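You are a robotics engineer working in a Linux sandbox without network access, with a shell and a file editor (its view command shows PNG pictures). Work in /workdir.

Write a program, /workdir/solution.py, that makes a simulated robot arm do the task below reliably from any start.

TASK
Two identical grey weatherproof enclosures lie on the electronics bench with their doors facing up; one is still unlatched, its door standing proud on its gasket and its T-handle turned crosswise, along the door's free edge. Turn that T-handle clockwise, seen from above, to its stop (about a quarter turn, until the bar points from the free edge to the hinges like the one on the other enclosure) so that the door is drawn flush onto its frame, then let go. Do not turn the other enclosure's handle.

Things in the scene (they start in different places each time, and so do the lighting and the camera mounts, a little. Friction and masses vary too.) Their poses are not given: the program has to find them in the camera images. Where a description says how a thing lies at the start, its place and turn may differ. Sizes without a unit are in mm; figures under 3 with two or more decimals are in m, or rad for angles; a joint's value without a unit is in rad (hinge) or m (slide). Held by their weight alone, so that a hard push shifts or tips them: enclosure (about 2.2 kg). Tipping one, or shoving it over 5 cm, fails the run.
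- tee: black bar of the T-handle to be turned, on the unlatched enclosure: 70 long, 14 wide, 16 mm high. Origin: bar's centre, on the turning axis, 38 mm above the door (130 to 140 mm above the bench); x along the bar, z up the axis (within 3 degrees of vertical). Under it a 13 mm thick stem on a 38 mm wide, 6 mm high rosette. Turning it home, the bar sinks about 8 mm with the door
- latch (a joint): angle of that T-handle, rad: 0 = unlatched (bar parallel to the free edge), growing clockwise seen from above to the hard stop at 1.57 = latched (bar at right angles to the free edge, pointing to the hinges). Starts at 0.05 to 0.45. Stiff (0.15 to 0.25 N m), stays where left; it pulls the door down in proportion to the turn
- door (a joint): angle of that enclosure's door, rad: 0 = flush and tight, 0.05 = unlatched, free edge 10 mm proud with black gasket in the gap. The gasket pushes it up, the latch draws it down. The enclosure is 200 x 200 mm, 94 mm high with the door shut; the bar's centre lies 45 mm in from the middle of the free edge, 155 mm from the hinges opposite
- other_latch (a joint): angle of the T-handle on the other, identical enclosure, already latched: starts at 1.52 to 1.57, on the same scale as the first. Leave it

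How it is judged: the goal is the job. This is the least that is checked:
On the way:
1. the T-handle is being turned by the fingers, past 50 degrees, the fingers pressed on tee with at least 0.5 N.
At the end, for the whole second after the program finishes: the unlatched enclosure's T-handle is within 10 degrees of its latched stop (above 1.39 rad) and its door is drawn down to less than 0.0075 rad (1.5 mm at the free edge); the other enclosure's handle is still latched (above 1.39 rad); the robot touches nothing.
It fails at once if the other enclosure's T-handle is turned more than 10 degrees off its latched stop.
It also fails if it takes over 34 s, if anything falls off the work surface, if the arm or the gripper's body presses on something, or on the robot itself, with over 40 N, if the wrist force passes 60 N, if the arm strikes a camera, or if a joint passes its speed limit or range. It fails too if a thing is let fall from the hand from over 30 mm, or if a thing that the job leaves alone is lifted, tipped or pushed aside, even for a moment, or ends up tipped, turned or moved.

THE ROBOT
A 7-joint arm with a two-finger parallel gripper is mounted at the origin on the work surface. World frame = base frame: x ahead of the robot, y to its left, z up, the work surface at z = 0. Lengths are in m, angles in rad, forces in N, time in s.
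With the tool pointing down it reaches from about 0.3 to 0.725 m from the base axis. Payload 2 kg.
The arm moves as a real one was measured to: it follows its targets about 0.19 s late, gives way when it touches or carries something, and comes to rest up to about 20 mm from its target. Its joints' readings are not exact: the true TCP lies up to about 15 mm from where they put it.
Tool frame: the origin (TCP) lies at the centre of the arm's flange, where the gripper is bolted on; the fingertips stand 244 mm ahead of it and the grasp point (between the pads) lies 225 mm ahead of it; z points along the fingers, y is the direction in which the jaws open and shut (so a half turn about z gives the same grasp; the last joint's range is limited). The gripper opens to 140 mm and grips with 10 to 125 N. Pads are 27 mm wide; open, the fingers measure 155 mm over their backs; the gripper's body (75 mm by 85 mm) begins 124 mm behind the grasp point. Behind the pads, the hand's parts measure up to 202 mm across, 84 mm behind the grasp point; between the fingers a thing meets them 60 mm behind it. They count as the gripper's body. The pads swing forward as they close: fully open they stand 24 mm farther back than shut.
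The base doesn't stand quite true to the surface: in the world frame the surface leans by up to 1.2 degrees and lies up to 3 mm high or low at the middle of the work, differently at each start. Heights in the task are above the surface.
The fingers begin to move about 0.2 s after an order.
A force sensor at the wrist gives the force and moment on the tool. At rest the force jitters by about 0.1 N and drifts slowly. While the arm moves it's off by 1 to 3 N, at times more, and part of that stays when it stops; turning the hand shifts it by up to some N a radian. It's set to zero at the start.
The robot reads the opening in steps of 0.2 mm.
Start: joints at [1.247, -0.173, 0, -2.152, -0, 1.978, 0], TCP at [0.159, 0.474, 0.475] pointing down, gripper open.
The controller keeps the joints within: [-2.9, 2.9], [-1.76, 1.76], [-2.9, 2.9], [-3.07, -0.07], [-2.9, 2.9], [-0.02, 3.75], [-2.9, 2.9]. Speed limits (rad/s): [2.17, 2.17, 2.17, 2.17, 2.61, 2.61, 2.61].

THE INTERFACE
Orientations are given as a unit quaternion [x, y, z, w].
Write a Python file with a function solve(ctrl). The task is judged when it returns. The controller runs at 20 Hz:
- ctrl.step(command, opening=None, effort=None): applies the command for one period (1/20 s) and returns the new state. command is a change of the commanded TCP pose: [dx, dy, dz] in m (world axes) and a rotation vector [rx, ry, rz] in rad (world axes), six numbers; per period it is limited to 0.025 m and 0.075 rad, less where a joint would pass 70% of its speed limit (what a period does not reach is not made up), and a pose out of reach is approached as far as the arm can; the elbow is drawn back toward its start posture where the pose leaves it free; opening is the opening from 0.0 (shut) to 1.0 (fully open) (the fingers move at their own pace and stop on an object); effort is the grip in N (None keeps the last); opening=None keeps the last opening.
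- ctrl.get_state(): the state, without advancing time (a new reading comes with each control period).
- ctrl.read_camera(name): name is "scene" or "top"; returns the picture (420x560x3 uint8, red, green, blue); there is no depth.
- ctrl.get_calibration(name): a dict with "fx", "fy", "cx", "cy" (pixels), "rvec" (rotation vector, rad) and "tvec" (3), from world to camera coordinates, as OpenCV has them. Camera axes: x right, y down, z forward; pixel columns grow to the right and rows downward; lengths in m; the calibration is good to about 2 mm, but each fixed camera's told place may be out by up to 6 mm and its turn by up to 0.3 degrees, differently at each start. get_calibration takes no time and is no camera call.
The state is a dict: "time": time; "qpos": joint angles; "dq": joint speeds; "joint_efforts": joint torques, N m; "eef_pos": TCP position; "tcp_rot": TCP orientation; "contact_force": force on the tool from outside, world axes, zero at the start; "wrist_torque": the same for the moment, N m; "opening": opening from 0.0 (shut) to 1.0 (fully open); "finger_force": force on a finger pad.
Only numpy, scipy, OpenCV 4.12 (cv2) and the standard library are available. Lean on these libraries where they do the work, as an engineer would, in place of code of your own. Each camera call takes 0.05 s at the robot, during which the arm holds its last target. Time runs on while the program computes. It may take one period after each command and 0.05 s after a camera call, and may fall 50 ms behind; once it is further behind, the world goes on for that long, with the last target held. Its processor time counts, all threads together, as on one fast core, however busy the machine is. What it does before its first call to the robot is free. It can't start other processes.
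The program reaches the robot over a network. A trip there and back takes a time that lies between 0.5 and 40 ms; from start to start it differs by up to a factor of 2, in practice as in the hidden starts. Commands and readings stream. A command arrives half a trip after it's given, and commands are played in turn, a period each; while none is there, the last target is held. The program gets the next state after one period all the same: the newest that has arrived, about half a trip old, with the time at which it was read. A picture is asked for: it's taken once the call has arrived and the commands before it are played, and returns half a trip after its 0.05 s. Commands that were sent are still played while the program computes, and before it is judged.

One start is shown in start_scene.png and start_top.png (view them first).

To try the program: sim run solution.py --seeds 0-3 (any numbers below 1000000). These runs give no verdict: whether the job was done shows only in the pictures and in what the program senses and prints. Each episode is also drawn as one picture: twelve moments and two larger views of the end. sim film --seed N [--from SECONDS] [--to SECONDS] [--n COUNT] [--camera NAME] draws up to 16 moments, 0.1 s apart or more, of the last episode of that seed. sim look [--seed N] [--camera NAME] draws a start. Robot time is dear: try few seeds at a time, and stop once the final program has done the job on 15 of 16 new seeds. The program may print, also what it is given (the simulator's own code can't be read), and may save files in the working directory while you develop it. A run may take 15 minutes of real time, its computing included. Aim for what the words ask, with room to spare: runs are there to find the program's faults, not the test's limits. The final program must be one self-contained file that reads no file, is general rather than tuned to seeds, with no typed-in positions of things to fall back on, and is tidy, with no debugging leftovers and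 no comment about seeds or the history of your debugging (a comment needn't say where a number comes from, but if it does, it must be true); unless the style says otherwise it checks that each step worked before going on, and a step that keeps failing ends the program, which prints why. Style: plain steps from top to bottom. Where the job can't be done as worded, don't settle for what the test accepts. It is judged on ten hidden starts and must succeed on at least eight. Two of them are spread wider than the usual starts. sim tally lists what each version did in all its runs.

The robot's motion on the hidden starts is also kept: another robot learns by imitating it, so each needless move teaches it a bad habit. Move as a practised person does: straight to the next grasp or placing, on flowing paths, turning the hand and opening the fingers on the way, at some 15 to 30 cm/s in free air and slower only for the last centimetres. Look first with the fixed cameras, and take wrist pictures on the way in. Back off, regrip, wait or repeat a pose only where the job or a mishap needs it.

View /workdir/start_scene.png

View /workdir/start_top.png

```bash
cd /workdir; ls -la; sim --help; nproc; python3 -c "import cv2,scipy,numpy;print(cv2.__version__,scipy.__version__,numpy.__version__)"; python3 -c "import matplotlib"
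```

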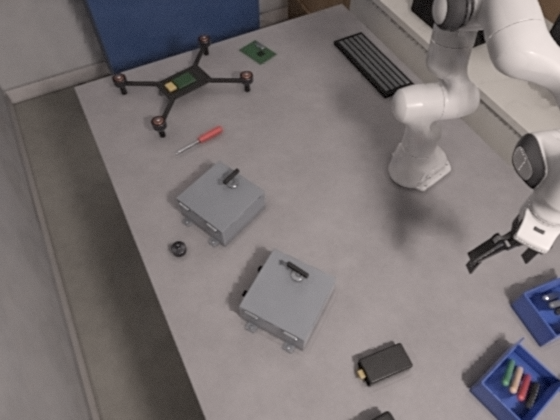

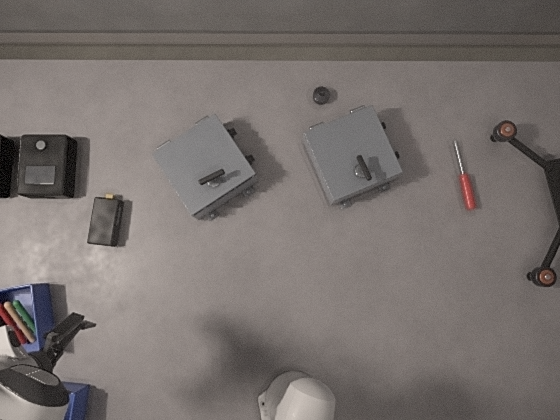

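```text
total 616
drwxr-xr-x  3 agent agent   4096 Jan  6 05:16 .
drwxr-xr-x 23 root  root    4096 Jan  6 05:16 ..
drwxr-xr-x  2 agent agent   4096 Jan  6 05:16 pics
-rw-r--r--  1 agent agent 292261 Jan  1  1970 start_scene.png
-rw-r--r--  1 agent agent 323511 Jan  1  1970 start_top.png
usage: sim [-h] {run,look,film,tally} ...

positional arguments:
  {run,look,film,tally}

options:
  -h, --help            show this help message and exit
4
4.12.0 1.16.1 2.3.5
Traceback (most recent call last):
  File "<string>", line 1, in <module>
    import matplotlib
ModuleNotFoundError: No module named 'matplotlib'
```

```bash
cd /workdir; for c in run look film tally; do sim $c --help; done; ls pics
python3 -c "
import cv2
a=cv2.imread('start_top.png')[80:240,130:430];b=cv2.imread('start_scene.png')[150:360,150:350]
a=cv2.resize(a,None,fx=4,fy=4,interpolation=cv2.INTER_CUBIC);b=cv2.resize(b,None,fx=5,fy=5,interpolation=cv2.INTER_CUBIC)
cv2.imwrite('/tmp/a.png',a);cv2.imwrite('/tmp/b.png',b)"
```

View /tmp/a.png

View /tmp/b.png

```text
usage: sim run [-h] [--seeds SEEDS] [--film] program

positional arguments:
  program

options:
  -h, --help     show this help message and exit
  --seeds SEEDS
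  --film
usage: sim look [-h] [--seed SEED] [--camera CAMERA]

options:
  -h, --help       show this help message and exit
  --seed SEED
  --camera CAMERA
usage: sim film [-h] [--seed SEED] [--from START] [--to STOP] [--n N]
                [--camera CAMERA]

options:
  -h, --help       show this help message and exit
  --seed SEED
  --from START
  --to STOP
  --n N
  --camera CAMERA
usage: sim tally [-h] [program]

positional arguments:
  program

options:
  -h, --help  show this help message and exit
```

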